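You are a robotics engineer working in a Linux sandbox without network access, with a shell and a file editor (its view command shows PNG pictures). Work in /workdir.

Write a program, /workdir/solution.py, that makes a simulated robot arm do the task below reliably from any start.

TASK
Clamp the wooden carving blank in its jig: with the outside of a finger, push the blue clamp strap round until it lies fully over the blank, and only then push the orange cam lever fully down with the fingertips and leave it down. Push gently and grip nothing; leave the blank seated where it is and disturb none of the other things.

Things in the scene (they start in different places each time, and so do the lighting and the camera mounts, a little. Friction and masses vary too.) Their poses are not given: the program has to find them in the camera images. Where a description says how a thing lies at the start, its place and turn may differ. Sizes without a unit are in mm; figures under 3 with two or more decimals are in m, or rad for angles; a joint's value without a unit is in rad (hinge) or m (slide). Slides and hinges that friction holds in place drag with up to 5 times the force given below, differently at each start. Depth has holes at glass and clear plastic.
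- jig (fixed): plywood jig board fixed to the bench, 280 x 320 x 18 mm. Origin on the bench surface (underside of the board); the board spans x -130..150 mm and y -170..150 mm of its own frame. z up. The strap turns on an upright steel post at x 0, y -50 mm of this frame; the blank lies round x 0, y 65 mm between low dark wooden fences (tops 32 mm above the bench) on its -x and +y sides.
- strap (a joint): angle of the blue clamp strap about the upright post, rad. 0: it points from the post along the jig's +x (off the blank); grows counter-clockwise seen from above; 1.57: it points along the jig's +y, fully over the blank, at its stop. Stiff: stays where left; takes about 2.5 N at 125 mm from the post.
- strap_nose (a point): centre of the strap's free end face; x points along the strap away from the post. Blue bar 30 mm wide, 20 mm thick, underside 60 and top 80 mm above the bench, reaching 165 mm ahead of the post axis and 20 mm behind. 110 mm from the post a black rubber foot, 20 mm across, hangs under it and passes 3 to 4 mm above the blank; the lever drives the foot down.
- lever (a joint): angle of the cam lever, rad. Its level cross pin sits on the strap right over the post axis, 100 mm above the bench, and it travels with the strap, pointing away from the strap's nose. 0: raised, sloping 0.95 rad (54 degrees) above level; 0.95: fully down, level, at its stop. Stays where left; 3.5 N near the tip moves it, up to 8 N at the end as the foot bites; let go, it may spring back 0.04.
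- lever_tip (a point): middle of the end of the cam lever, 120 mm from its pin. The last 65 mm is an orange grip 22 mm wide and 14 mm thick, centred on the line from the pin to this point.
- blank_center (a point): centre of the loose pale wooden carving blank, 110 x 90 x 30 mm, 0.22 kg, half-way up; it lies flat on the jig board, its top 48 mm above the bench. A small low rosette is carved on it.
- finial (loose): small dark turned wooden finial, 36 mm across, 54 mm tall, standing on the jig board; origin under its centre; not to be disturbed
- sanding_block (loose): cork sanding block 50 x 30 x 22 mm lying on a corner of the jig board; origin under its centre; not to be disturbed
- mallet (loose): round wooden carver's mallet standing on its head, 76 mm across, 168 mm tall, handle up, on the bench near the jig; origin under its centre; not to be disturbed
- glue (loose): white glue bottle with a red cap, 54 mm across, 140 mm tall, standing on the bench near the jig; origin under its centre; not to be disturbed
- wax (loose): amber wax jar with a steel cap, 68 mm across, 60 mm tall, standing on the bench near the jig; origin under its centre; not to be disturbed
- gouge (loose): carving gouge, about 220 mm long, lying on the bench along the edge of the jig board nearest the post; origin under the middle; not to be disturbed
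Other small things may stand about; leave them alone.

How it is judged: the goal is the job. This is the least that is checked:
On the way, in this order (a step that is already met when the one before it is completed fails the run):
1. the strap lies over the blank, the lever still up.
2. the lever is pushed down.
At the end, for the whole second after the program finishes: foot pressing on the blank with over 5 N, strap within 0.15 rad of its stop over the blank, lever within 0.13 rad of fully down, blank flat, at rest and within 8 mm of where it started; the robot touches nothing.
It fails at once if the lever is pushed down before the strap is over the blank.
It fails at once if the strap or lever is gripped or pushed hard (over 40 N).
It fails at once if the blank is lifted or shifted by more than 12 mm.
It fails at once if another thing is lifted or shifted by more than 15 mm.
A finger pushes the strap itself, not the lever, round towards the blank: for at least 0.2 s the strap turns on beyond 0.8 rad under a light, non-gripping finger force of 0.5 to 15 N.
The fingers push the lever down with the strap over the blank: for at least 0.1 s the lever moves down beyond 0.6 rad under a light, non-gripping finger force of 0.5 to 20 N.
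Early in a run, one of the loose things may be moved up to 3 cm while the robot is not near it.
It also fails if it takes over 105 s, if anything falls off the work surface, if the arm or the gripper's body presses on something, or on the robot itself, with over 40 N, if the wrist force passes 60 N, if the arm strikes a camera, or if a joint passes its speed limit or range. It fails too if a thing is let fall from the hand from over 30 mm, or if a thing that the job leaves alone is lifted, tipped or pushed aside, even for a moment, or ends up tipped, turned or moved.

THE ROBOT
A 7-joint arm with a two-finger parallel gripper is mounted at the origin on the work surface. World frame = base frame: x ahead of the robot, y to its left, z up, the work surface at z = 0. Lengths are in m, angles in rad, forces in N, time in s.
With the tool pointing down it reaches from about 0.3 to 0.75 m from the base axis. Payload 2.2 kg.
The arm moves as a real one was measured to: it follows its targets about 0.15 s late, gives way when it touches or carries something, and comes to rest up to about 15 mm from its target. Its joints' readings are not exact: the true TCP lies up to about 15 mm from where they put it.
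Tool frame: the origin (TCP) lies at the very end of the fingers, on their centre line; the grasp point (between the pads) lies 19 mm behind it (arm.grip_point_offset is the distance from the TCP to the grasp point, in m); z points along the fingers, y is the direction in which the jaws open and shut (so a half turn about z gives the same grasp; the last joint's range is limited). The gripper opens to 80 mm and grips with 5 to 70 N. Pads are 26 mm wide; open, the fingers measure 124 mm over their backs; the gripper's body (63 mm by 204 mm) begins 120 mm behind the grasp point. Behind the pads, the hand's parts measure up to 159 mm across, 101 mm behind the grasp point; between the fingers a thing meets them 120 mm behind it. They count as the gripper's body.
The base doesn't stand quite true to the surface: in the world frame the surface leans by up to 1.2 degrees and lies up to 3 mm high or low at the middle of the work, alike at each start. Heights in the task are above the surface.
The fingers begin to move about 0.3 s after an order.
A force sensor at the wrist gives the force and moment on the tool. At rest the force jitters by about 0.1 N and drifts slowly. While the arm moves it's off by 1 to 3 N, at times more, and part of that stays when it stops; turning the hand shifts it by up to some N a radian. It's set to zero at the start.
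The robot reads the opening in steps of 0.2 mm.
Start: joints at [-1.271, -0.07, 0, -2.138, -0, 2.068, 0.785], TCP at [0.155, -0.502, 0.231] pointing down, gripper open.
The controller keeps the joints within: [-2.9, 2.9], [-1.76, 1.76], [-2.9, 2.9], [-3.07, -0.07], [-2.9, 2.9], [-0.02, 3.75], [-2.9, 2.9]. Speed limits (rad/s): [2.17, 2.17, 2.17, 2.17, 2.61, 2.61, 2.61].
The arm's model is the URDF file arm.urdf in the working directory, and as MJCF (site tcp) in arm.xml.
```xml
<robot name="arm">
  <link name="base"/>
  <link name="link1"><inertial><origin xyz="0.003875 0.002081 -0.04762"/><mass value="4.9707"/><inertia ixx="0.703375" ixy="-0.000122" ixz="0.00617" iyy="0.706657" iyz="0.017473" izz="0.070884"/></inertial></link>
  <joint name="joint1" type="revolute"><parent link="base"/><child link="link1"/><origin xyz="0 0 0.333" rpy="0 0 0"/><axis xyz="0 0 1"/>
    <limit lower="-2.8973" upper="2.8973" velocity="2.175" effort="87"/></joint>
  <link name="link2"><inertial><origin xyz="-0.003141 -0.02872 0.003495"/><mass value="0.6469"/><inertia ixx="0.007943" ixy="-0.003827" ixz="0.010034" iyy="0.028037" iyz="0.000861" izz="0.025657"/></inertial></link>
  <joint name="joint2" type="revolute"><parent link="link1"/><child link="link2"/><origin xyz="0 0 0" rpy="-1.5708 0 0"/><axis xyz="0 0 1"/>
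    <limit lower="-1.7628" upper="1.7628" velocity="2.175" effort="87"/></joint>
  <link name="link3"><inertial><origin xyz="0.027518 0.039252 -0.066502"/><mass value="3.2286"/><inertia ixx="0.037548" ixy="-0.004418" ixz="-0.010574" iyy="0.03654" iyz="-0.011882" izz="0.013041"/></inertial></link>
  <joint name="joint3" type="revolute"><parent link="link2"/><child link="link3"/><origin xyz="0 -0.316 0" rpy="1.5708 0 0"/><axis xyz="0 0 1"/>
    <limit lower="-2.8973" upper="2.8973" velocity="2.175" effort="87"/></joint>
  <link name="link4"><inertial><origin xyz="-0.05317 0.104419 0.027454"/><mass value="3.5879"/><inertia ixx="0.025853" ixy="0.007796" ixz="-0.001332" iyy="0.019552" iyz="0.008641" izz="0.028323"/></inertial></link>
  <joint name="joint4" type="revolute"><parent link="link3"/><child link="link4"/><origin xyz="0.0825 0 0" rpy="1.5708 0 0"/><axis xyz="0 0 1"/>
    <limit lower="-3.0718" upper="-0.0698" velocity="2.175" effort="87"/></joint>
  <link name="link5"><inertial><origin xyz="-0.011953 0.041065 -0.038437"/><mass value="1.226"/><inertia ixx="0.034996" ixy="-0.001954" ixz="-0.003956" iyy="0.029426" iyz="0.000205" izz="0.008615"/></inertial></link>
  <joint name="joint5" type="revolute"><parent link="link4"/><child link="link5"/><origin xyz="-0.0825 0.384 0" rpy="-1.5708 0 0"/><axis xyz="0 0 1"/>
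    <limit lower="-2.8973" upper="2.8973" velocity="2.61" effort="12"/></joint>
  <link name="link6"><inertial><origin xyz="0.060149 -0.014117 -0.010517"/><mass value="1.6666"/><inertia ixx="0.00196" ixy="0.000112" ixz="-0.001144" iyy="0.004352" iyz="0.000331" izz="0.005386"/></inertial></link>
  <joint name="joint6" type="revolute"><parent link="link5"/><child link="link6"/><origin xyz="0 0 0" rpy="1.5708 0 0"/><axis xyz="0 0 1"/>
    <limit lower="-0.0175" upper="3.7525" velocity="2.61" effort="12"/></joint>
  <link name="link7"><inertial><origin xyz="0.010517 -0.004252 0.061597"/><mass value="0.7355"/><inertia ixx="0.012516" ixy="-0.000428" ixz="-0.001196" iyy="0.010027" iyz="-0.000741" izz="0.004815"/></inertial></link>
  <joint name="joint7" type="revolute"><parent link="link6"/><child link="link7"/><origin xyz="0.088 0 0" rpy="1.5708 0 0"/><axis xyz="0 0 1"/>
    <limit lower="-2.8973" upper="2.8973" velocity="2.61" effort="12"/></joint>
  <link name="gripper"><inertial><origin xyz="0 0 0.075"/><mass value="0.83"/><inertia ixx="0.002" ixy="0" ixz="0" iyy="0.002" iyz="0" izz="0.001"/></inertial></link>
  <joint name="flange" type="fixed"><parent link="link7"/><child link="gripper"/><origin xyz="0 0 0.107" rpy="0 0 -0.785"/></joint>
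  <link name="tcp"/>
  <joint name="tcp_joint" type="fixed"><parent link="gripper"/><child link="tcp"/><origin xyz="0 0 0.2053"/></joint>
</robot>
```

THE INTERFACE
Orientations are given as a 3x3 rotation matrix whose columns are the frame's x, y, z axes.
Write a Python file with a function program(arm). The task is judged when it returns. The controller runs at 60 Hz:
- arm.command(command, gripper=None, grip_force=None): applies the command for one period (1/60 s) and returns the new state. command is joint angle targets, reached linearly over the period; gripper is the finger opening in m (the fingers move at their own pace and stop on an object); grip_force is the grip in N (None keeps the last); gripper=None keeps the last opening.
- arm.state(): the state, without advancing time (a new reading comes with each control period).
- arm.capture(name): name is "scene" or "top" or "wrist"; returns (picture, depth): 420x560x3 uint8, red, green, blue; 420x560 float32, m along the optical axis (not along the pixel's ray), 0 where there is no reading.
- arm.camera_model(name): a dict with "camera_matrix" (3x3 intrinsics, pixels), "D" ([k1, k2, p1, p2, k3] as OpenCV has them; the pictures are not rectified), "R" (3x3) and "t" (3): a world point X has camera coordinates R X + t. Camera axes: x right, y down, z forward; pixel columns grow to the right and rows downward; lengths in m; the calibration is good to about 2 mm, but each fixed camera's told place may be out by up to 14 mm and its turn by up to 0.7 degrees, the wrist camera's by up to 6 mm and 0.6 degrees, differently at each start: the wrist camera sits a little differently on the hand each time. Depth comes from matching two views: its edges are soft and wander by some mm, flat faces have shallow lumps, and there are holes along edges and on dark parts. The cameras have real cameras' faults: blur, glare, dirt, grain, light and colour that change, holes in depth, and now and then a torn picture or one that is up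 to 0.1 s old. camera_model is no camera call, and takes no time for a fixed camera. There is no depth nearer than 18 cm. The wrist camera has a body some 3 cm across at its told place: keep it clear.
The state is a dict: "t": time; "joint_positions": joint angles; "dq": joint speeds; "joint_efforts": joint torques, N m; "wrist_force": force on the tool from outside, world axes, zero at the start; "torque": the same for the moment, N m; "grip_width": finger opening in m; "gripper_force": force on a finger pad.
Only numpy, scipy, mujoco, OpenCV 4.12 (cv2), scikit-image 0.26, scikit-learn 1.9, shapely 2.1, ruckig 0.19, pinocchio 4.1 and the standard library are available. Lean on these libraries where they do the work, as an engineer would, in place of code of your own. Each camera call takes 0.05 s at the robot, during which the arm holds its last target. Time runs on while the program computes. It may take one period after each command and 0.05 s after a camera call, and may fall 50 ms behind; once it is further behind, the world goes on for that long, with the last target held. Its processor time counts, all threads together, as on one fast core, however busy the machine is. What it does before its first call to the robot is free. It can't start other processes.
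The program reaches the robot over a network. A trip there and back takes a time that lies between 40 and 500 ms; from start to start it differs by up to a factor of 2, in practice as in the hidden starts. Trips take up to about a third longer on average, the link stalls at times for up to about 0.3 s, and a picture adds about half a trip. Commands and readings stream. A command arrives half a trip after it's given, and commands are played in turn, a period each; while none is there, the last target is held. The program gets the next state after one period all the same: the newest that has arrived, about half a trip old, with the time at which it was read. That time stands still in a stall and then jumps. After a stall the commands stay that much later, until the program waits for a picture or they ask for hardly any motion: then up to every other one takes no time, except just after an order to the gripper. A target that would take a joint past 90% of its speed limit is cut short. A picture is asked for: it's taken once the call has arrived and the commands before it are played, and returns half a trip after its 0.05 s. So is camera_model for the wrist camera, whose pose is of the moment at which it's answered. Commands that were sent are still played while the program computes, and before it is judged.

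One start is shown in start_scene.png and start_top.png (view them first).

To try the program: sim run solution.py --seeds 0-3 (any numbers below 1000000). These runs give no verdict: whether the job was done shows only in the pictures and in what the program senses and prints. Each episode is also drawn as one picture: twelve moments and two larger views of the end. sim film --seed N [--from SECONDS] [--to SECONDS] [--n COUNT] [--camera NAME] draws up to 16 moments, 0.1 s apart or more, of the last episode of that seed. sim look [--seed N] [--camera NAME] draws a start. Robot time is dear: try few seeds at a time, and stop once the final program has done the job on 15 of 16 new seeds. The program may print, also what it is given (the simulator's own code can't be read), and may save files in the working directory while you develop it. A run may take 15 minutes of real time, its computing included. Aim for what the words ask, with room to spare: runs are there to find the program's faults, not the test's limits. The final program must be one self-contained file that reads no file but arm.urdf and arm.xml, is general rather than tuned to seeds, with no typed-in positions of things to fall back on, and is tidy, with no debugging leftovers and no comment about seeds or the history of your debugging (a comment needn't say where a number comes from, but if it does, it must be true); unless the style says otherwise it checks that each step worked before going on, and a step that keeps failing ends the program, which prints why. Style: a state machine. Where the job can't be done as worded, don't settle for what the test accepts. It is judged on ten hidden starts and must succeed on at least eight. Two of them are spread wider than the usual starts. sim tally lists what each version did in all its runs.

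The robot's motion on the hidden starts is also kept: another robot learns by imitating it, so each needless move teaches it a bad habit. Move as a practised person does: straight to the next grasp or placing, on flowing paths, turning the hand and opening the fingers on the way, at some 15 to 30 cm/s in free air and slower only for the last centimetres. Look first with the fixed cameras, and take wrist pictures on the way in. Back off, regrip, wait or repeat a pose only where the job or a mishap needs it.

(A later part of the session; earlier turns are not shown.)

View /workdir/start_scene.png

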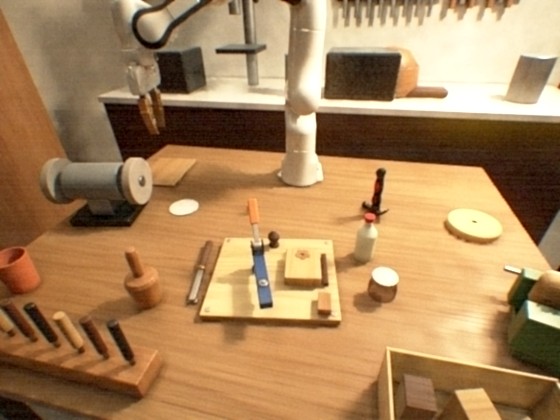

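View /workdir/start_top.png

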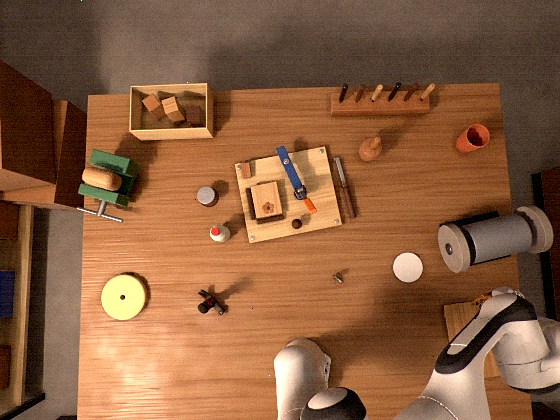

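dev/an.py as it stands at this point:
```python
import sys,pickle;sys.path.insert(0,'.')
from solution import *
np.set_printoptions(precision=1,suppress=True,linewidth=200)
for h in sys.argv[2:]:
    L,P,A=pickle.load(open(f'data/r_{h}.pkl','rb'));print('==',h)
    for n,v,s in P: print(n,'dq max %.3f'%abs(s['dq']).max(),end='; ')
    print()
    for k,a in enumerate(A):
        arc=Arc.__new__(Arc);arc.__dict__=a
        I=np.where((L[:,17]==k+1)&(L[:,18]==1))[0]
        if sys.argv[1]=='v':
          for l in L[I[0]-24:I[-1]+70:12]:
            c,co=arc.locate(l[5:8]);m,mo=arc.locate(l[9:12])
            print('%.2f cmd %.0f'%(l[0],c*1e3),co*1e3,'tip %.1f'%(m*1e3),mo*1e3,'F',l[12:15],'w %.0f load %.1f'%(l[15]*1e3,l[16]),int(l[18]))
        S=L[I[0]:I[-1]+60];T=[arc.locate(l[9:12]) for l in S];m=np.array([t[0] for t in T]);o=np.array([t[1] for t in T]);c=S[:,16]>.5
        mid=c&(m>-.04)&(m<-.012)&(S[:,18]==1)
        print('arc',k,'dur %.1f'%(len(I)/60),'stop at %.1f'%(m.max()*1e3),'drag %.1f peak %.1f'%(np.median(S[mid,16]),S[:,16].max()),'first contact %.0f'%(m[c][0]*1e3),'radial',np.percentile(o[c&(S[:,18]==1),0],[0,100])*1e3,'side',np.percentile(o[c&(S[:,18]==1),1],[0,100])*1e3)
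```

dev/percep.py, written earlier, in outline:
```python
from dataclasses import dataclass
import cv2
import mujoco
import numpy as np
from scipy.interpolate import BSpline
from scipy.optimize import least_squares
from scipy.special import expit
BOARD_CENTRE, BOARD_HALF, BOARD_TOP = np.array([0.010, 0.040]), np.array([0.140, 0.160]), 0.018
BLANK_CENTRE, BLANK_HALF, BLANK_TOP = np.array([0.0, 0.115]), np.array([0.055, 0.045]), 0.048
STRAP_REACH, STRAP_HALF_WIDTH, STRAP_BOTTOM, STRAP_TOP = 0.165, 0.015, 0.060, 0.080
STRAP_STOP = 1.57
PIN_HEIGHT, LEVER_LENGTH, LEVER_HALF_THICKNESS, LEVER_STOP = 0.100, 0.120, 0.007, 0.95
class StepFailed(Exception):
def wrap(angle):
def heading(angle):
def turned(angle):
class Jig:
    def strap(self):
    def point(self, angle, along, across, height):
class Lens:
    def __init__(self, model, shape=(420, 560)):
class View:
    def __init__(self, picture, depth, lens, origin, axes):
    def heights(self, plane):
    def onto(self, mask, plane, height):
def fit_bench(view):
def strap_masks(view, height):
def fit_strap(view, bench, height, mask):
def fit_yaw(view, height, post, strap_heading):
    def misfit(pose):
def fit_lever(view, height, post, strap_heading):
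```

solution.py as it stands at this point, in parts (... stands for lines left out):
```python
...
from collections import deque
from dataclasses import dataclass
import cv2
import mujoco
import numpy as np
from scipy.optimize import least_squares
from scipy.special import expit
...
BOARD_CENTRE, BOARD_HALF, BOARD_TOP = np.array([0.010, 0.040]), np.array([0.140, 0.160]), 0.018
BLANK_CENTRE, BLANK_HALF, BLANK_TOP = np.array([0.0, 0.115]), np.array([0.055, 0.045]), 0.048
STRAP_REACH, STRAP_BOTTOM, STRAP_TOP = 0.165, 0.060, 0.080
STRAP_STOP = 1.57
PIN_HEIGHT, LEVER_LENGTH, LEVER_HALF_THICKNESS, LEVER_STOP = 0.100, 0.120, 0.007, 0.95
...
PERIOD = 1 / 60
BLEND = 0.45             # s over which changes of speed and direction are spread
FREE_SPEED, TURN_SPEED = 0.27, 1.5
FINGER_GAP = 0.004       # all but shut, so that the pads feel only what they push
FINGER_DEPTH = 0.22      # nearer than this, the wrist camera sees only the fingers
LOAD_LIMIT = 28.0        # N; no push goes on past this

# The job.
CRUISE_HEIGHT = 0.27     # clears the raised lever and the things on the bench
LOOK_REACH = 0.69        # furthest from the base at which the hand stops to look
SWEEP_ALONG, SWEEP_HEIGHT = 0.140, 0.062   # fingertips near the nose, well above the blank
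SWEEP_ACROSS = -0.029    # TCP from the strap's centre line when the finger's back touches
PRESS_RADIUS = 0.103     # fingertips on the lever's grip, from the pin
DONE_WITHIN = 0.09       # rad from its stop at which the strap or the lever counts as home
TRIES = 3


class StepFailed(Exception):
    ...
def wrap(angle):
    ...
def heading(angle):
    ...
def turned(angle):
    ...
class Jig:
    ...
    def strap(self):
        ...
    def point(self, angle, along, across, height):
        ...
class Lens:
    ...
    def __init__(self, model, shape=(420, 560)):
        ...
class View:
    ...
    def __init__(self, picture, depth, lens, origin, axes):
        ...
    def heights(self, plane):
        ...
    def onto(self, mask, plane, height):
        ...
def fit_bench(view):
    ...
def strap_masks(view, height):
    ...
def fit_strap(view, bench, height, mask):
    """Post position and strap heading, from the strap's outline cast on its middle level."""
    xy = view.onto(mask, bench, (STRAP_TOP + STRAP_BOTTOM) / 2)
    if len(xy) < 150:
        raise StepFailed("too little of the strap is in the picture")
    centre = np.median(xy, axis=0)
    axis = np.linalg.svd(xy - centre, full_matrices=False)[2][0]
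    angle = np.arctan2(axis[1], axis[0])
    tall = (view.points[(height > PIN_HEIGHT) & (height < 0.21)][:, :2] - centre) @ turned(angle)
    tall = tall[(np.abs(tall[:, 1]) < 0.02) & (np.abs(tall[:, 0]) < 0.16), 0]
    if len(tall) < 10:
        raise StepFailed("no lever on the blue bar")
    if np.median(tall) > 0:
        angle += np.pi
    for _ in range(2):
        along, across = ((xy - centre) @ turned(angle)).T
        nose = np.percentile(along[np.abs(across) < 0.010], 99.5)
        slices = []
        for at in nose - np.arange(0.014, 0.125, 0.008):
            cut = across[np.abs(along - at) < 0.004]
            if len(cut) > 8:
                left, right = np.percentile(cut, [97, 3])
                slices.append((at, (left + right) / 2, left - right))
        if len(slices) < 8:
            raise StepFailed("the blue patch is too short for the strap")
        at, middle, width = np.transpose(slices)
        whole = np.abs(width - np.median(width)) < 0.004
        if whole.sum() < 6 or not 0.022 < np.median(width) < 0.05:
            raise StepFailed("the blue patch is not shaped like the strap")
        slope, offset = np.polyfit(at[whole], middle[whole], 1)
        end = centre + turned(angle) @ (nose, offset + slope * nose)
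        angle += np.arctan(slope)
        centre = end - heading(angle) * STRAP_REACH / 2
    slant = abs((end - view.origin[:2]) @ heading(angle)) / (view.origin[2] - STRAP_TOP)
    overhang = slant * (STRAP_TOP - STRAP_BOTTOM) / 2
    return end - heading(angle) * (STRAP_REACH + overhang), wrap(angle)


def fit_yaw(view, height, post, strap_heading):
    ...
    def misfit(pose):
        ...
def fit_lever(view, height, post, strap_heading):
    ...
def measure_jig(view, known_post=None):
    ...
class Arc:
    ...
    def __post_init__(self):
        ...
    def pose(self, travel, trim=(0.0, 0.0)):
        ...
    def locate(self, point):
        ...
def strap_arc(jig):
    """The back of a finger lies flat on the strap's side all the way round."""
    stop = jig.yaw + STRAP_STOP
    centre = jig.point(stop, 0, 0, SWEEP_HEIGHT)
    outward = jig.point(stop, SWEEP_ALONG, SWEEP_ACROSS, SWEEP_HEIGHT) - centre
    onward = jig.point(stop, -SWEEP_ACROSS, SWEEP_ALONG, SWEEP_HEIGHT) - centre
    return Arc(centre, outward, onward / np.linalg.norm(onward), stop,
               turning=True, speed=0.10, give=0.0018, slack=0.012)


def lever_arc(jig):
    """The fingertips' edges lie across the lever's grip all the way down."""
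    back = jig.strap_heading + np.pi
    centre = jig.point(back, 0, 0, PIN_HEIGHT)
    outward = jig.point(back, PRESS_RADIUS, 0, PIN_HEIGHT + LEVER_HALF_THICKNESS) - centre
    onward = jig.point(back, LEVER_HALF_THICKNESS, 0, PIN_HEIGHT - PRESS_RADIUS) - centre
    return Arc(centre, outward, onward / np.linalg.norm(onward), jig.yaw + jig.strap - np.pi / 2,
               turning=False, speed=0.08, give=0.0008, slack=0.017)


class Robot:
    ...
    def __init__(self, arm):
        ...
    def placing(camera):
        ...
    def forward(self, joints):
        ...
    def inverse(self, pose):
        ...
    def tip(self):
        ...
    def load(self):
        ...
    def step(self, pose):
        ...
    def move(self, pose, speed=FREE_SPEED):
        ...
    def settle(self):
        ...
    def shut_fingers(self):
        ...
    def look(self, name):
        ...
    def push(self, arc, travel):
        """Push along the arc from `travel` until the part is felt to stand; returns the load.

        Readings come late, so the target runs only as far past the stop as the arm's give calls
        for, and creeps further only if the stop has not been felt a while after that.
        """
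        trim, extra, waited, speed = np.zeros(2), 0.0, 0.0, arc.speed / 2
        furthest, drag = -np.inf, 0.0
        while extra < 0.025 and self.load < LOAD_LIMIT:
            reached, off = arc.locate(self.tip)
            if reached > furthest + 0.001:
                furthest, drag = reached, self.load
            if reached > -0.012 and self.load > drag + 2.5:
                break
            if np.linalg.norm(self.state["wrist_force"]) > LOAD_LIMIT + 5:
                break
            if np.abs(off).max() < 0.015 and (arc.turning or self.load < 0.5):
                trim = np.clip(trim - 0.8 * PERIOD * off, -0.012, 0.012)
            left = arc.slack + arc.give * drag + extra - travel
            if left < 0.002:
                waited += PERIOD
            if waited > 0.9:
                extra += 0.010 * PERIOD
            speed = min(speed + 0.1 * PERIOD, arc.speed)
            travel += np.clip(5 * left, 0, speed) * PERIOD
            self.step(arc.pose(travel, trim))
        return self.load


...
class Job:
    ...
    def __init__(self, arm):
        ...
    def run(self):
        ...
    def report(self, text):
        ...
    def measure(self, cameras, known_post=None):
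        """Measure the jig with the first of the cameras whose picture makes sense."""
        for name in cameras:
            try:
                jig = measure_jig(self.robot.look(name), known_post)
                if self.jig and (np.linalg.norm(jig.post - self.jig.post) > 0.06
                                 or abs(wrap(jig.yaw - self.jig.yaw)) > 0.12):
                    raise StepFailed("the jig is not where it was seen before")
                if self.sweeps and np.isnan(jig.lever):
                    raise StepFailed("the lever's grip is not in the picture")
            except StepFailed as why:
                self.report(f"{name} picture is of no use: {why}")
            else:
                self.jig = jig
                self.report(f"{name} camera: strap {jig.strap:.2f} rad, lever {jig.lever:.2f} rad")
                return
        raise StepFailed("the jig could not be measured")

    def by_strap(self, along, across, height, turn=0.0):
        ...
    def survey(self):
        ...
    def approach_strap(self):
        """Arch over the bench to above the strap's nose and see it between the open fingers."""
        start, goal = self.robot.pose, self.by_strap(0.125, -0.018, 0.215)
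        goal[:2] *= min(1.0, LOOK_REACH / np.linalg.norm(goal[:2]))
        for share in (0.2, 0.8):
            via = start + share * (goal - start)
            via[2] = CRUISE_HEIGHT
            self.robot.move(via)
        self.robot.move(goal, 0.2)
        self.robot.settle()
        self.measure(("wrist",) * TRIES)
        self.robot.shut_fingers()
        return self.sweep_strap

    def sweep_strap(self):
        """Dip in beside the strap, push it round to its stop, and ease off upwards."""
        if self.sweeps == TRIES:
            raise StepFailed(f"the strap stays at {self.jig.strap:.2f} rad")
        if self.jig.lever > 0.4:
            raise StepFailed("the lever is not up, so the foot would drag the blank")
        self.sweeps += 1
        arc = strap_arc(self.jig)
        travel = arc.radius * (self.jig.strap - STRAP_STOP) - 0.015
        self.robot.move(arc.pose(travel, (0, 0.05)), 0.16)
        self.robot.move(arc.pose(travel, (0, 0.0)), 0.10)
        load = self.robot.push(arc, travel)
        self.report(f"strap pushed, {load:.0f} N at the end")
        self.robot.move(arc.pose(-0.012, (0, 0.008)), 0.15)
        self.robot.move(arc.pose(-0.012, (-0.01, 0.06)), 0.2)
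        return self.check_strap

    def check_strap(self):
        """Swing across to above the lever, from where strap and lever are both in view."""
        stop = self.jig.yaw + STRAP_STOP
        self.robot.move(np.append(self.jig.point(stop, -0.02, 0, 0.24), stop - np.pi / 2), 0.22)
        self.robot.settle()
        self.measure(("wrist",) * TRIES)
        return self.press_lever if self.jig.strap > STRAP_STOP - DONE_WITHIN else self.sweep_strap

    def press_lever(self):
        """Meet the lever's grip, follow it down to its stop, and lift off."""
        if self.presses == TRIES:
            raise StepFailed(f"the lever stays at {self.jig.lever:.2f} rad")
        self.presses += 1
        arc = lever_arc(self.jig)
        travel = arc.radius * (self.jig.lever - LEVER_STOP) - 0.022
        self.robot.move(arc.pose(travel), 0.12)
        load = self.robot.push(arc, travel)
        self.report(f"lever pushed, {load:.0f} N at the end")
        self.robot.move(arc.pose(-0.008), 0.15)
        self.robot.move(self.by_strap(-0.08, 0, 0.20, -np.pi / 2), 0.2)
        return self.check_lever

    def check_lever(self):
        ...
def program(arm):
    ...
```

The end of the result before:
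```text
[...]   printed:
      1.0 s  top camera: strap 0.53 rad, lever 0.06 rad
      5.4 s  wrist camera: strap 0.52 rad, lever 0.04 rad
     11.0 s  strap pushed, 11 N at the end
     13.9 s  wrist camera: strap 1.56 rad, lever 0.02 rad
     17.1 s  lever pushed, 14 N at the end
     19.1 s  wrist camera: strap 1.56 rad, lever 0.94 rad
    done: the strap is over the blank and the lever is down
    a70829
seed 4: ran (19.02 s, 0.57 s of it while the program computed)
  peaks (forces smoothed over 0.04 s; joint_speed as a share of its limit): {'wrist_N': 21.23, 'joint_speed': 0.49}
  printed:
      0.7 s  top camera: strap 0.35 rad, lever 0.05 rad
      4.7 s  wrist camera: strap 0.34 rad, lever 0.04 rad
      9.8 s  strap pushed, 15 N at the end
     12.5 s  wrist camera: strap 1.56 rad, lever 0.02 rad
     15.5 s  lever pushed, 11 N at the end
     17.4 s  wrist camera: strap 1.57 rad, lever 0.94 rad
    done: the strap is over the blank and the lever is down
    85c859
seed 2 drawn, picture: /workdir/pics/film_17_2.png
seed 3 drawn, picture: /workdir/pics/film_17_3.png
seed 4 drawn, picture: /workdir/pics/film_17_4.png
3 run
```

```bash
cd /workdir; python3 dev/an.py v a70829 85c859;  python3 dev/an.py q 874665
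```

View /workdir/pics/film_17_4.png

```text
== a70829
top dq max 0.002; wrist dq max 0.007; wrist dq max 0.040; wrist dq max 0.003; 
6.30 cmd -162 [-4.2 64.8] tip -134.3 [-27.9 148.7] F [-0.9 -0.1  0.3] w 81 load 0.0 0
6.47 cmd -165 [-0.1 40.2] tip -135.8 [-29.2 140.3] F [-1.2 -0.4  0.7] w 69 load 0.0 0
6.67 cmd -166 [-0. 20.] tip -145.4 [-24.9 109. ] F [-0.4  1.  -0.6] w 49 load 0.0 1
6.84 cmd -164 [-0.   3.2] tip -153.3 [-19.2  80.4] F [-1.   0.2 -1.9] w 31 load 0.0 1
7.12 cmd -153 [-0.1 -0. ] tip -162.4 [-10.8  44.7] F [ 0.3  0.1 -1.3] w 6 load 0.0 1
7.32 cmd -137 [-0.2 -0. ] tip -163.3 [-8.7 24.2] F [-1.3 -0.4 -0.3] w 4 load 0.0 1
7.49 cmd -118 [-0.2 -0. ] tip -163.4 [-7.6  9. ] F [-0.3 -0.4 -0.2] w 4 load 0.0 1
7.68 cmd -98 [ 0.2 -0.6] tip -159.4 [-6.1 -1. ] F [-1.5 -1.2 -0.8] w 4 load 0.0 1
7.92 cmd -78 [ 1.3 -1.4] tip -140.4 [-1.3 -2.1] F [-1.4 -0.2  0.8] w 4 load 0.0 1
8.10 cmd -58 [ 2.  -1.2] tip -132.8 [ 0.7 -2.5] F [ 1.7 -7.3  1.3] w 4 load 6.5 1
8.30 cmd -38 [ 2.1 -0.8] tip -115.6 [ 2.8 -2.3] F [ 0.7 -6.3  4.1] w 4 load 7.1 1
8.50 cmd -18 [ 1.9 -0.4] tip -94.7 [ 4.9 -1.9] F [ 3.2 -6.   3.4] w 4 load 7.2 1
8.72 cmd 2 [ 1.5 -0.1] tip -75.4 [ 7.1 -1.4] F [ 4.1 -5.   2. ] w 4 load 7.4 1
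8.88 cmd 16 [1.5 0.2] tip -60.2 [ 8.7 -1. ] F [ 5.5 -4.3  2.4] w 4 load 7.4 1
9.11 cmd 22 [1.1 0.4] tip -39.8 [10.6 -0.3] F [ 7.8 -0.7  1.9] w 4 load 7.4 1
9.26 cmd 24 [-0.1  0.5] tip -26.2 [10.9  0.1] F [6.3 0.6 2.7] w 4 load 7.6 1
9.47 cmd 26 [-1.6  0.5] tip -7.9 [8.9 1. ] F [6.4 0.6 3.1] w 4 load 7.6 1
9.68 cmd 26 [-3.1  0.4] tip 3.3 [7.2 1.8] F [6.4 1.2 2.4] w 4 load 7.8 1
9.88 cmd 27 [-4.4  0.2] tip 6.5 [6.1 2.3] F [6.8 1.8 2.3] w 4 load 8.0 1
10.09 cmd 27 [-5.4 -0.1] tip 6.9 [5.9 2.5] F [7.8 2.1 2.2] w 4 load 8.6 1
10.22 cmd 29 [-6.1 -0.5] tip 6.9 [6.  2.5] F [8.1 2.2 2.1] w 4 load 8.9 1
10.38 cmd 31 [-6.7 -0.9] tip 6.9 [5.9 2.5] F [8.2 2.4 2. ] w 4 load 9.1 1
10.66 cmd 33 [-7.2 -1.3] tip 7.0 [4.8 2.9] F [8.2 2.4 2.6] w 4 load 9.4 1
10.91 cmd 35 [-7.6 -1.7] tip 7.1 [4.2 3.1] F [9.  2.6 3.2] w 4 load 10.1 1
11.08 cmd 37 [-7.5 -2.2] tip 7.2 [4.1 3.1] F [9.8 3.3 2.9] w 4 load 10.7 0
11.23 cmd 29 [-7.1 -0.6] tip 7.2 [4.1 3.2] F [10.2  3.4  3.3] w 4 load 11.2 0
11.40 cmd 2 [-4.   5.5] tip 7.3 [4.1 3.2] F [11.2  3.8  3. ] w 4 load 12.0 0
11.67 cmd -12 [-4. 28.] tip 7.4 [3.8 3.4] F [12.3  3.4  3.1] w 4 load 13.1 0
11.88 cmd -13 [-17.1  62.5] tip 7.2 [3.9 3.5] F [11.3  3.6  2.7] w 4 load 12.1 0
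12.08 cmd -15 [-45.5  87.5] tip 5.6 [-0.5  5.2] F [-1.2 -0.5 -0.4] w 4 load 0.4 0
arc 0 dur 4.3 stop at 7.4 drag 7.6 peak 13.3 first contact -139 radial [-1. 11.] side [-2.8  3.1]
13.97 cmd -137 [40.1  8.2] tip -135.6 [38.1 12.3] F [-0.8  0.2 -0.4] w 4 load 0.0 0
14.21 cmd -136 [36.8  7.6] tip -135.6 [38.1 12.3] F [-0.8  0.1 -0.2] w 4 load 0.0 0
14.38 cmd -129 [19.5  4.1] tip -135.6 [38.1 12.3] F [-0.8  0.3 -0.3] w 4 load 0.0 1
14.61 cmd -119 [3.  0.7] tip -135.6 [38.1 12.3] F [-0.6  0.2 -0.3] w 4 load 0.0 1
14.79 cmd -107 [-0.1 -0. ] tip -135.4 [36.5 10.9] F [-0.5 -0.   0.4] w 4 load 0.0 1
14.93 cmd -93 [-0.2 -0. ] tip -133.0 [28.   3.3] F [-1.7 -0.1  0.6] w 4 load 0.0 1
15.15 cmd -78 [-0.2  0. ] tip -121.7 [ 6.8 -4.6] F [-0.2  0.4  0.3] w 4 load 0.0 1
15.30 cmd -62 [-0.6  0.2] tip -113.4 [-1.  -5.6] F [-1.  -0.8 -1.1] w 4 load 0.0 1
15.58 cmd -46 [-1.2  1. ] tip -107.5 [ 0.1 -4.9] F [-0.7  1.1 -0.3] w 4 load 0.0 1
15.72 cmd -30 [-1.2  1.8] tip -99.1 [ 0.7 -5.7] F [-0.  -0.1 -0.1] w 4 load 0.0 1
15.96 cmd -14 [-1.2  2.6] tip -81.6 [ 0.1 -5.9] F [-0.3  1.5  1.4] w 4 load 2.3 1
16.23 cmd 2 [-1.1  2.8] tip -60.1 [-0.9 -5.8] F [-0.5  0.3  2.7] w 4 load 2.3 1
16.43 cmd 13 [-0.3  2.8] tip -43.3 [-1.3 -5.6] F [-2.3  0.5  2.4] w 4 load 2.2 1
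16.63 cmd 17 [0.3 2.8] tip -27.2 [-1.7 -5.3] F [-2.5  0.   2.6] w 4 load 2.2 1
16.82 cmd 18 [0.5 2.8] tip -11.9 [-2.  -4.9] F [-1.9 -0.3  2.1] w 4 load 3.3 1
16.97 cmd 19 [0.6 2.8] tip -2.0 [-1.9 -4.8] F [-2.6  0.   5. ] w 4 load 4.9 1
17.22 cmd 19 [0.8 2.8] tip 5.4 [-1.7 -4.5] F [-5.4  0.9 12.6] w 4 load 13.1 0
17.43 cmd 10 [-0.4  1.8] tip 5.5 [-1.7 -4.6] F [-5.3  0.9 13.1] w 4 load 13.1 0
17.61 cmd -22 [-0.9  0.1] tip 5.5 [-1.7 -4.6] F [-5.   0.9 13.3] w 4 load 13.4 0
17.77 cmd -58 [7.2 0. ] tip 5.5 [-1.7 -4.6] F [-4.7  1.  13.5] w 4 load 13.6 0
18.01 cmd -82 [22.  0.] tip 5.6 [-1.7 -4.6] F [-4.9  1.1 14. ] w 4 load 14.1 0
18.23 cmd -85 [24.8  0. ] tip 1.2 [-1.1 -1.7] F [-0.4 -0.3 -1.4] w 4 load 0.0 0
arc 1 dur 2.7 stop at 5.6 drag 2.2 peak 15.9 first contact -96 radial [-2.   0.7] side [-5.9 -4.6]
== 85c859
top dq max 0.002; wrist dq max 0.007; wrist dq max 0.071; wrist dq max 0.005; 
5.58 cmd -187 [-6.6 63.9] tip -162.7 [-42.4 132.8] F [1.7 0.1 0.6] w 74 load 0.0 0
5.78 cmd -190 [-0.2 40.1] tip -171.7 [-38.6 115.6] F [ 0.9 -1.1  2. ] w 55 load 0.0 0
5.98 cmd -190 [-0. 20.] tip -183.6 [-26.9  81.8] F [ 1.5 -1.3 -0.6] w 34 load 0.0 1
6.19 cmd -188 [-0.   3.2] tip -191.4 [-14.3  54.4] F [ 0.8 -0.3  0.2] w 13 load 0.0 1
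6.33 cmd -178 [-0.1 -0. ] tip -193.2 [-10.1  39.1] F [ 0.9 -0.9 -0.5] w 5 load 0.0 1
6.57 cmd -162 [-0.2  0. ] tip -192.5 [-8.4 16.3] F [1.8 0.2 0.1] w 4 load 0.0 1
6.78 cmd -142 [-0.1 -0.2] tip -190.5 [-7.8  0.7] F [ 1.  -0.9 -1.5] w 4 load 0.0 1
6.98 cmd -122 [ 0.8 -1. ] tip -175.8 [-8.2  0.4] F [ 3.2 -0.5  0.4] w 4 load 0.0 1
7.18 cmd -102 [ 2.1 -1.1] tip -164.8 [-7.2  2.1] F [ 0.4 -8.4  0.8] w 4 load 6.8 1
7.38 cmd -82 [ 3.4 -1.3] tip -147.6 [-6.1  2.3] F [ 0.8 -8.8  1.4] w 4 load 7.2 1
7.57 cmd -62 [ 4.5 -1.6] tip -127.3 [-5.   2.6] F [ 1.8 -8.   2.8] w 4 load 7.3 1
7.78 cmd -42 [ 5.4 -2. ] tip -107.1 [-3.   2.7] F [ 0.5 -9.1  4. ] w 4 load 7.8 1
7.98 cmd -22 [ 6.  -2.4] tip -86.7 [0.7 2.4] F [ 1.2 -6.7  4.9] w 4 load 8.4 1
8.16 cmd -2 [ 6.4 -2.8] tip -69.8 [4.2 1.1] F [ 3.7 -9.3  6.4] w 4 load 8.9 1
8.38 cmd 14 [ 6.9 -3.1] tip -49.1 [7.2 0.2] F [ 3.  -6.5  6. ] w 4 load 8.8 1
8.48 cmd 22 [ 7.1 -3.2] tip -38.9 [8.2 0.3] F [ 3.9 -6.1  6.9] w 4 load 8.9 1
8.78 cmd 25 [ 6.4 -3.3] tip -11.2 [10.   0.9] F [ 7.2 -4.7  7.7] w 4 load 9.2 1
8.94 cmd 27 [ 5.2 -3.4] tip 1.2 [10.3  1. ] F [ 7.9 -4.6  6.2] w 4 load 9.3 1
9.19 cmd 28 [ 3.8 -3.5] tip 4.1 [10.7  1.3] F [11.  -7.   5.9] w 4 load 12.7 1
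9.33 cmd 31 [ 2.7 -3.7] tip 4.1 [10.7  1.4] F [12.  -7.1  5.8] w 4 load 13.1 1
9.53 cmd 33 [ 1.4 -3.9] tip 4.1 [10.8  1.5] F [12.8 -6.9  5.6] w 4 load 13.4 1
9.78 cmd 34 [-0.2 -4.2] tip 4.2 [10.8  1.6] F [14.2 -6.8  5.3] w 4 load 14.2 1
9.98 cmd 34 [-1.7 -4.3] tip 4.3 [10.8  1.7] F [15.7 -7.5  5.1] w 4 load 15.3 0
10.19 cmd 21 [-3.3 -0.6] tip 4.3 [10.8  1.8] F [16.3 -6.5  4.8] w 4 load 15.8 0
10.39 cmd -5 [-2.   9.6] tip 4.3 [10.9  1.8] F [17.1 -6.4  4.8] w 4 load 16.2 0
10.57 cmd -12 [-6.6 40.3] tip 4.1 [10.7  2. ] F [16.5 -4.1  4.4] w 4 load 14.6 0
10.78 cmd -13 [-25.5  71.5] tip 2.4 [8.3 2.6] F [5.6 0.4 0.6] w 4 load 2.8 0
10.99 cmd -16 [-55.4  95.4] tip -10.6 [-2.2 12.7] F [ 3.   1.2 -0.9] w 4 load 0.0 0
arc 0 dur 3.9 stop at 4.3 drag 9.1 peak 16.3 first contact -171 radial [-8.  10.8] side [0.2 2.8]
12.70 cmd -142 [39.  3.] tip -140.6 [36.4  7.2] F [ 0.9 -0.3  0.3] w 4 load 0.0 0
12.97 cmd -140 [35.6  2.8] tip -140.6 [36.4  7.2] F [ 1.  -0.4  0.3] w 4 load 0.0 0
13.12 cmd -132 [18.7  1.5] tip -140.6 [36.4  7.2] F [ 1.1 -0.5  0.1] w 4 load 0.0 1
13.34 cmd -119 [2.8 0.2] tip -140.5 [36.2  7. ] F [ 0.5 -0.1  0.5] w 4 load 0.0 1
13.56 cmd -107 [-0.1 -0. ] tip -136.1 [28.5  0.6] F [1.2 0.1 0.3] w 4 load 0.0 1
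13.77 cmd -93 [-0.2 -0. ] tip -122.4 [10.2 -4.7] F [-0.  -0.9 -0.6] w 4 load 0.0 1
13.97 cmd -78 [-0.4  0.1] tip -109.7 [-0.2 -5.2] F [0.5 0.1 0. ] w 4 load 0.0 1
14.14 cmd -62 [-1.   0.8] tip -100.6 [-0.4 -3.8] F [2.1 1.8 1. ] w 4 load 2.1 1
14.35 cmd -46 [-1.   1.4] tip -87.9 [-1.2 -3.8] F [1.4 2.1 1. ] w 4 load 2.4 1
14.53 cmd -30 [-1.   1.4] tip -74.7 [-0.6 -3.5] F [2.2 0.8 2.3] w 4 load 2.3 1
14.68 cmd -14 [-1.   1.4] tip -63.4 [ 0.2 -3.6] F [1.8 1.6 1.1] w 4 load 2.2 1
14.95 cmd 2 [-0.8  1.4] tip -42.4 [ 0.  -3.8] F [1.4 1.1 1.7] w 4 load 2.1 1
15.18 cmd 12 [-0.   1.4] tip -24.6 [-0.4 -3.9] F [1.8 1.2 1. ] w 4 load 2.3 1
15.38 cmd 17 [0.5 1.4] tip -10.3 [-1.1 -4. ] F [1.6 1.1 4.5] w 4 load 4.4 1
15.57 cmd 18 [0.9 1.4] tip -0.6 [-1.6 -3.7] F [-4.4  3.7 20.6] w 4 load 20.5 0
15.75 cmd 13 [0.1 1.1] tip -0.8 [-1.6 -3.8] F [-2.7  3.4 18.4] w 4 load 17.8 0
15.97 cmd -16 [-1.1  0.1] tip -0.7 [-1.6 -3.8] F [-2.6  3.4 20.2] w 4 load 19.7 0
16.16 cmd -53 [ 5. -0.] tip -0.6 [-1.6 -3.8] F [-2.6  3.6 20.7] w 4 load 20.3 0
16.35 cmd -80 [20.2 -0. ] tip -1.7 [-1.6 -3.3] F [-2.8  2.4  8.2] w 4 load 8.1 0
16.52 cmd -85 [24.8 -0. ] tip -10.1 [-2.4  2.8] F [ 1.2 -1.6 -1.5] w 4 load 0.0 0
arc 1 dur 2.4 stop at -0.6 drag 2.2 peak 23.0 first contact -101 radial [-1.5  0.3] side [-4.  -3.5]
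== 874665
top dq max 0.003; wrist dq max 0.009; wrist dq max 0.009; wrist dq max 0.002; 
arc 0 dur 3.0 stop at -5.1 drag 3.7 peak 10.3 first contact -161 radial [-0.2  8.2] side [-3.6 -0.1]
arc 1 dur 2.5 stop at 1.3 drag 2.2 peak 18.8 first contact -97 radial [-5.8 -0.4] side [-6.3 -5.2]
```

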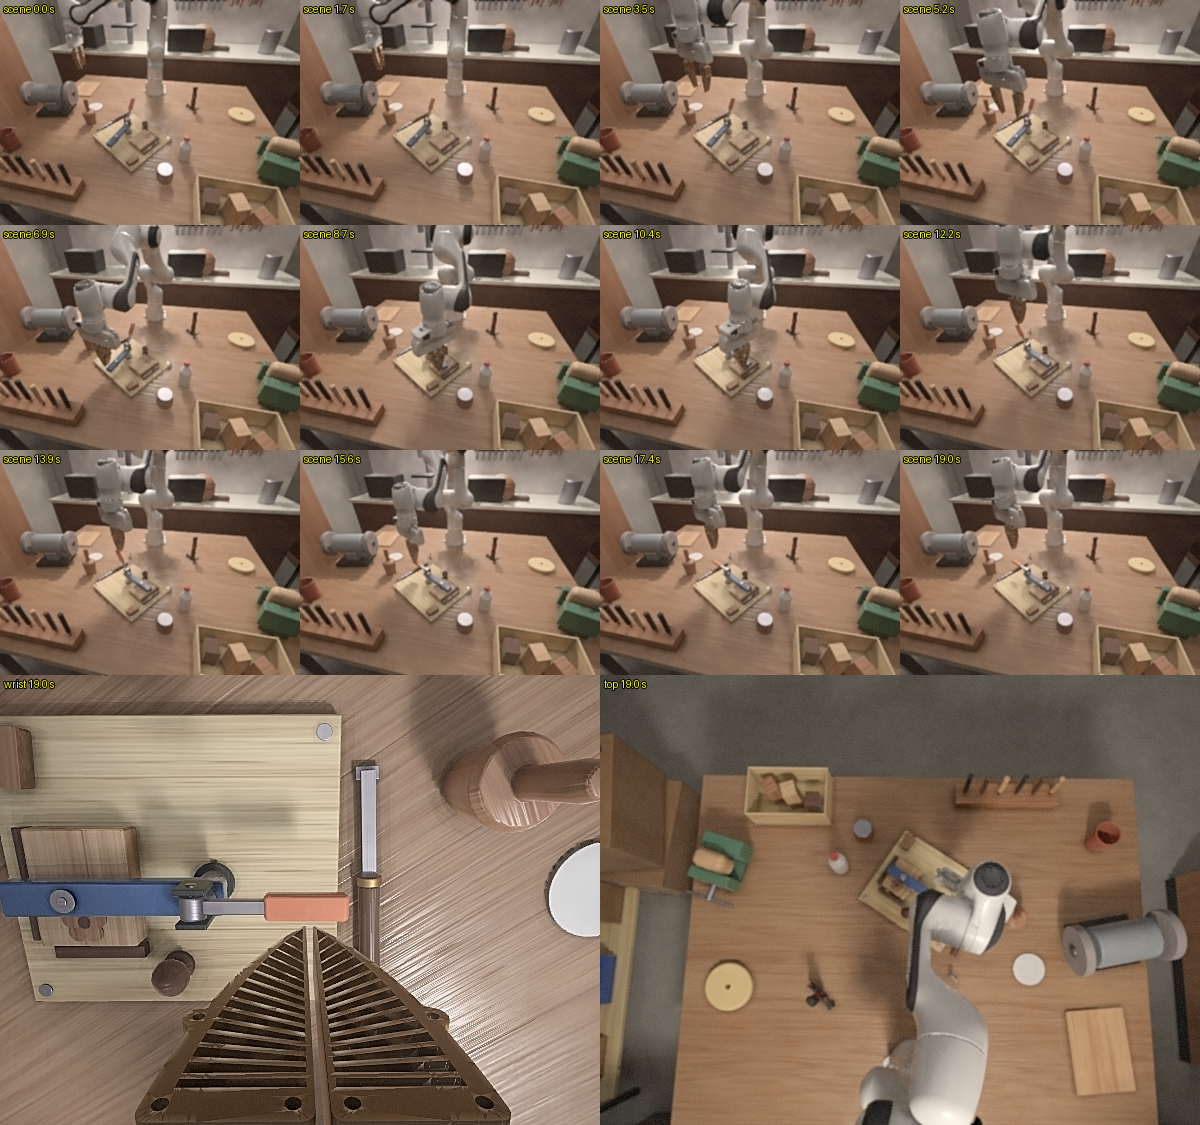

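```bash
cd /workdir; python3 - <<'E'
s=open('solution.py').read()
def rep(a,b):
    global s
    assert s.count(a)==1,a
    s=s.replace(a,b)
rep("0.140, 0.062 ","0.138, 0.062 ")
rep("give=0.0018, slack=0.012","give=0.0018, slack=0.014")
rep("give=0.0008, slack=0.017","give=0.0008, slack=0.013")
rep('''        furthest, drag = -np.inf, 0.0
''','''        furthest, drag, last_load = -np.inf, 0.0, 0.0
''')
rep('''furthest, drag = reached, self.load
            if reached > -0.012 and self.load > drag + 2.5:
                break
''','''furthest, drag = reached, min(last_load, self.load)
            elif reached > -0.012 and self.load > drag + 1.8:
                break
            last_load = self.load
''')
rep('''    tall = tall[(np.abs(tall[:, 1]) < 0.02) & (np.abs(tall[:, 0]) < 0.16), 0]
''','''    span = np.percentile(np.abs((xy - centre) @ axis), 99)
    tall = tall[(np.abs(tall[:, 1]) < 0.02) & (np.abs(tall[:, 0]) < span + 0.04), 0]
''')
rep('''        for name in cameras:
            try:
''','''        for attempt, name in enumerate(cameras):
            if name == "wrist" and attempt >= 2:   # another viewpoint, against glare or dirt
                self.robot.move(self.robot.pose + (0, 0, 0.02, 0), 0.15)
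                self.robot.settle()
            try:
''')
s=s.replace('("wrist",) * TRIES','("wrist",) * PICTURES').replace("TRIES = 3\n","TRIES, PICTURES = 3, 4\n")
rep("if self.jig.lever > 0.4:","if self.sweeps and self.jig.lever > 0.4:")
rep("(0, 0.05)), 0.16)","(0, 0.05)), 0.18)")
rep("arc.pose(travel, (0, 0.0))","arc.pose(travel)")
open('solution.py','w').write(s)
E
OMP_NUM_THREADS=1 sed 's/from percep/sys.path.insert(0,".");from solution/' dev/t_top.py > dev/t2.py; python3 dev/t2.py | grep -vc yaw
cat > dev/reach.py <<'E'
import sys;sys.path.insert(0,'.')
import solution as S,numpy as np,itertools,io,contextlib
class A:
    def __init__(s): s.q=np.array([-1.271,-.07,0,-2.138,0,2.068,.785]);s.v=0
    def state(s): return dict(t=0,joint_positions=s.q,gripper_force=0,wrist_force=np.zeros(3))
    def command(s,q,**k): s.v=max(s.v,abs(q-s.q).max()*60);s.q=q.copy();return s.state()
    def camera_model(s,n): return dict(R=np.eye(3),t=np.zeros(3),camera_matrix=np.eye(3),D=np.zeros(5))
for x,y,yaw in itertools.product((.40,.62),(-.25,.25),(-.9,0,.9)):
    a=A();J=S.Job(a);E=[]
    def m(c,k=None):
        J.jig=S.Jig(np.zeros(3),np.array([x,y]),yaw,yaw+(1.57 if J.sweeps else .3),.95 if J.presses else 0)
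    J.measure=m;st=J.robot.step
    def step(p): st(p);E.append(np.linalg.norm(J.robot.tip-(J.robot.weights@np.array(J.robot.recent))[:3]))
    J.robot.step=step
    with contextlib.redirect_stdout(io.StringIO()): J.run()
    print(x,y,yaw,'ik err mm %.1f  max rad/s %.2f'%(max(E)*1e3,a.v))
E
python3 dev/reach.py
cat solution.py dev/logtail.py > dev/exp.py; sim run dev/exp.py --seeds 5-7 | tee /tmp/o; python3 dev/an.py q $(grep -E '^    [0-9a-f]{6}$' /tmp/o)
cat solution.py > dev/exp2.py; cat >> dev/exp2.py <<'E'

_push=Robot.push; N=[0]
def push(self,arc,t):
    N[0]+=1
    if N[0] in (1,3):
        for x in np.arange(t,-0.015,arc.speed*PERIOD): self.step(arc.pose(x))
        self.settle(); return self.load
    return _push(self,arc,t)
Robot.push=push
E
sim run dev/exp2.py --seeds 8
```

```text
0
0.4 -0.25 -0.9 ik err mm 0.0  max rad/s 1.28
0.4 -0.25 0 ik err mm 0.0  max rad/s 1.18
0.4 -0.25 0.9 ik err mm 0.0  max rad/s 1.36
0.4 0.25 -0.9 ik err mm 0.0  max rad/s 1.53
0.4 0.25 0 ik err mm 0.0  max rad/s 1.32
0.4 0.25 0.9 ik err mm 0.0  max rad/s 1.17
0.62 -0.25 -0.9 ik err mm 56.5  max rad/s 1.70
0.62 -0.25 0 ik err mm 0.3  max rad/s 1.51
0.62 -0.25 0.9 ik err mm 0.0  max rad/s 1.37
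0.62 0.25 -0.9 ik err mm 328.1  max rad/s 1.70
0.62 0.25 0 ik err mm 58.8  max rad/s 1.70
0.62 0.25 0.9 ik err mm 0.1  max rad/s 1.27
seed 5: ran (20.47 s, 0.31 s of it while the program computed)
  peaks (forces smoothed over 0.04 s; joint_speed as a share of its limit): {'wrist_N': 20.3, 'joint_speed': 0.49}
  printed:
      1.0 s  top camera: strap 0.26 rad, lever 0.03 rad
      5.6 s  wrist camera: strap 0.27 rad, lever 0.05 rad
     10.9 s  strap pushed, 12 N at the end
     13.9 s  wrist camera: strap 1.56 rad, lever -0.00 rad
     16.9 s  lever pushed, 22 N at the end
     18.9 s  wrist camera: strap 1.56 rad, lever 0.93 rad
    done: the strap is over the blank and the lever is down
    adefc1
seed 6: ran (18.37 s, 0.41 s of it while the program computed)
  peaks (forces smoothed over 0.04 s; joint_speed as a share of its limit): {'wrist_N': 12.33, 'joint_speed': 0.46}
  printed:
      0.8 s  top camera: strap 0.51 rad, lever 0.06 rad
      4.5 s  wrist camera: strap 0.50 rad, lever 0.08 rad
      9.0 s  strap pushed, 10 N at the end
     11.8 s  wrist camera: strap 1.56 rad, lever 0.07 rad
     14.8 s  lever pushed, 5 N at the end
     16.7 s  wrist camera: strap 1.56 rad, lever 0.93 rad
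    done: the strap is over the blank and the lever is down
    295b7c
seed 7: ran (18.37 s, 0.46 s of it while the program computed)
  peaks (forces smoothed over 0.04 s; joint_speed as a share of its limit): {'wrist_N': 12.85, 'joint_speed': 0.5}
  printed:
      0.8 s  top camera: strap 0.15 rad, lever 0.18 rad
      5.0 s  wrist camera: strap 0.15 rad, lever 0.14 rad
      9.4 s  strap pushed, 13 N at the end
     12.2 s  wrist camera: strap 1.56 rad, lever 0.12 rad
     15.0 s  lever pushed, 11 N at the end
     16.8 s  wrist camera: strap 1.57 rad, lever 0.94 rad
    done: the strap is over the blank and the lever is down
    cfc67e
seed 5 drawn, picture: /workdir/pics/film_20_5.png
seed 6 drawn, picture: /workdir/pics/film_20_6.png
seed 7 drawn, picture: /workdir/pics/film_20_7.png
3 run
== adefc1
top dq max 0.004; wrist dq max 0.006; wrist dq max 0.022; wrist dq max 0.005; 
arc 0 dur 4.2 stop at 11.5 drag 9.5 peak 13.9 first contact -172 radial [-7.7 14.5] side [1.3 3. ]
arc 1 dur 2.5 stop at -3.7 drag 2.6 peak 21.6 first contact -105 radial [-2.9  0.1] side [-4.1 -3.6]
== 295b7c
top dq max 0.003; wrist dq max 0.005; wrist dq max 0.042; wrist dq max 0.007; 
arc 0 dur 3.4 stop at 5.6 drag 8.0 peak 11.2 first contact -138 radial [ 1.  10.1] side [-4.7  4. ]
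arc 1 dur 2.5 stop at 6.1 drag 2.2 peak 7.7 first contact -91 radial [-3.5 -0.1] side [-6.  -4.4]
== cfc67e
top dq max 0.003; wrist dq max 0.024; wrist dq max 0.021; wrist dq max 0.003; 
arc 0 dur 3.2 stop at 6.9 drag 7.3 peak 13.3 first contact -192 radial [-7.8 13.7] side [-1.4  2.9]
arc 1 dur 2.4 stop at 3.4 drag 2.1 peak 12.3 first contact -86 radial [-2.6 -0.3] side [-4.  -2.5]
seed 8: ran (29.02 s, 0.36 s of it while the program computed)
  peaks (forces smoothed over 0.04 s; joint_speed as a share of its limit): {'wrist_N': 12.6, 'joint_speed': 0.47}
  printed:
      1.0 s  top camera: strap 0.23 rad, lever 0.10 rad
      5.9 s  wrist camera: strap 0.24 rad, lever 0.09 rad
      9.5 s  strap pushed, 9 N at the end
     12.2 s  wrist camera: strap 1.30 rad, lever 0.07 rad
     16.1 s  strap pushed, 9 N at the end
     19.0 s  wrist camera: strap 1.56 rad, lever 0.06 rad
     21.3 s  lever pushed, 2 N at the end
     23.1 s  wrist camera: strap 1.56 rad, lever 0.76 rad
     25.4 s  lever pushed, 10 N at the end
     27.4 s  wrist camera: strap 1.56 rad, lever 0.94 rad
    done: the strap is over the blank and the lever is down
seed 8 drawn, picture: /workdir/pics/film_21_8.png
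1 run
```

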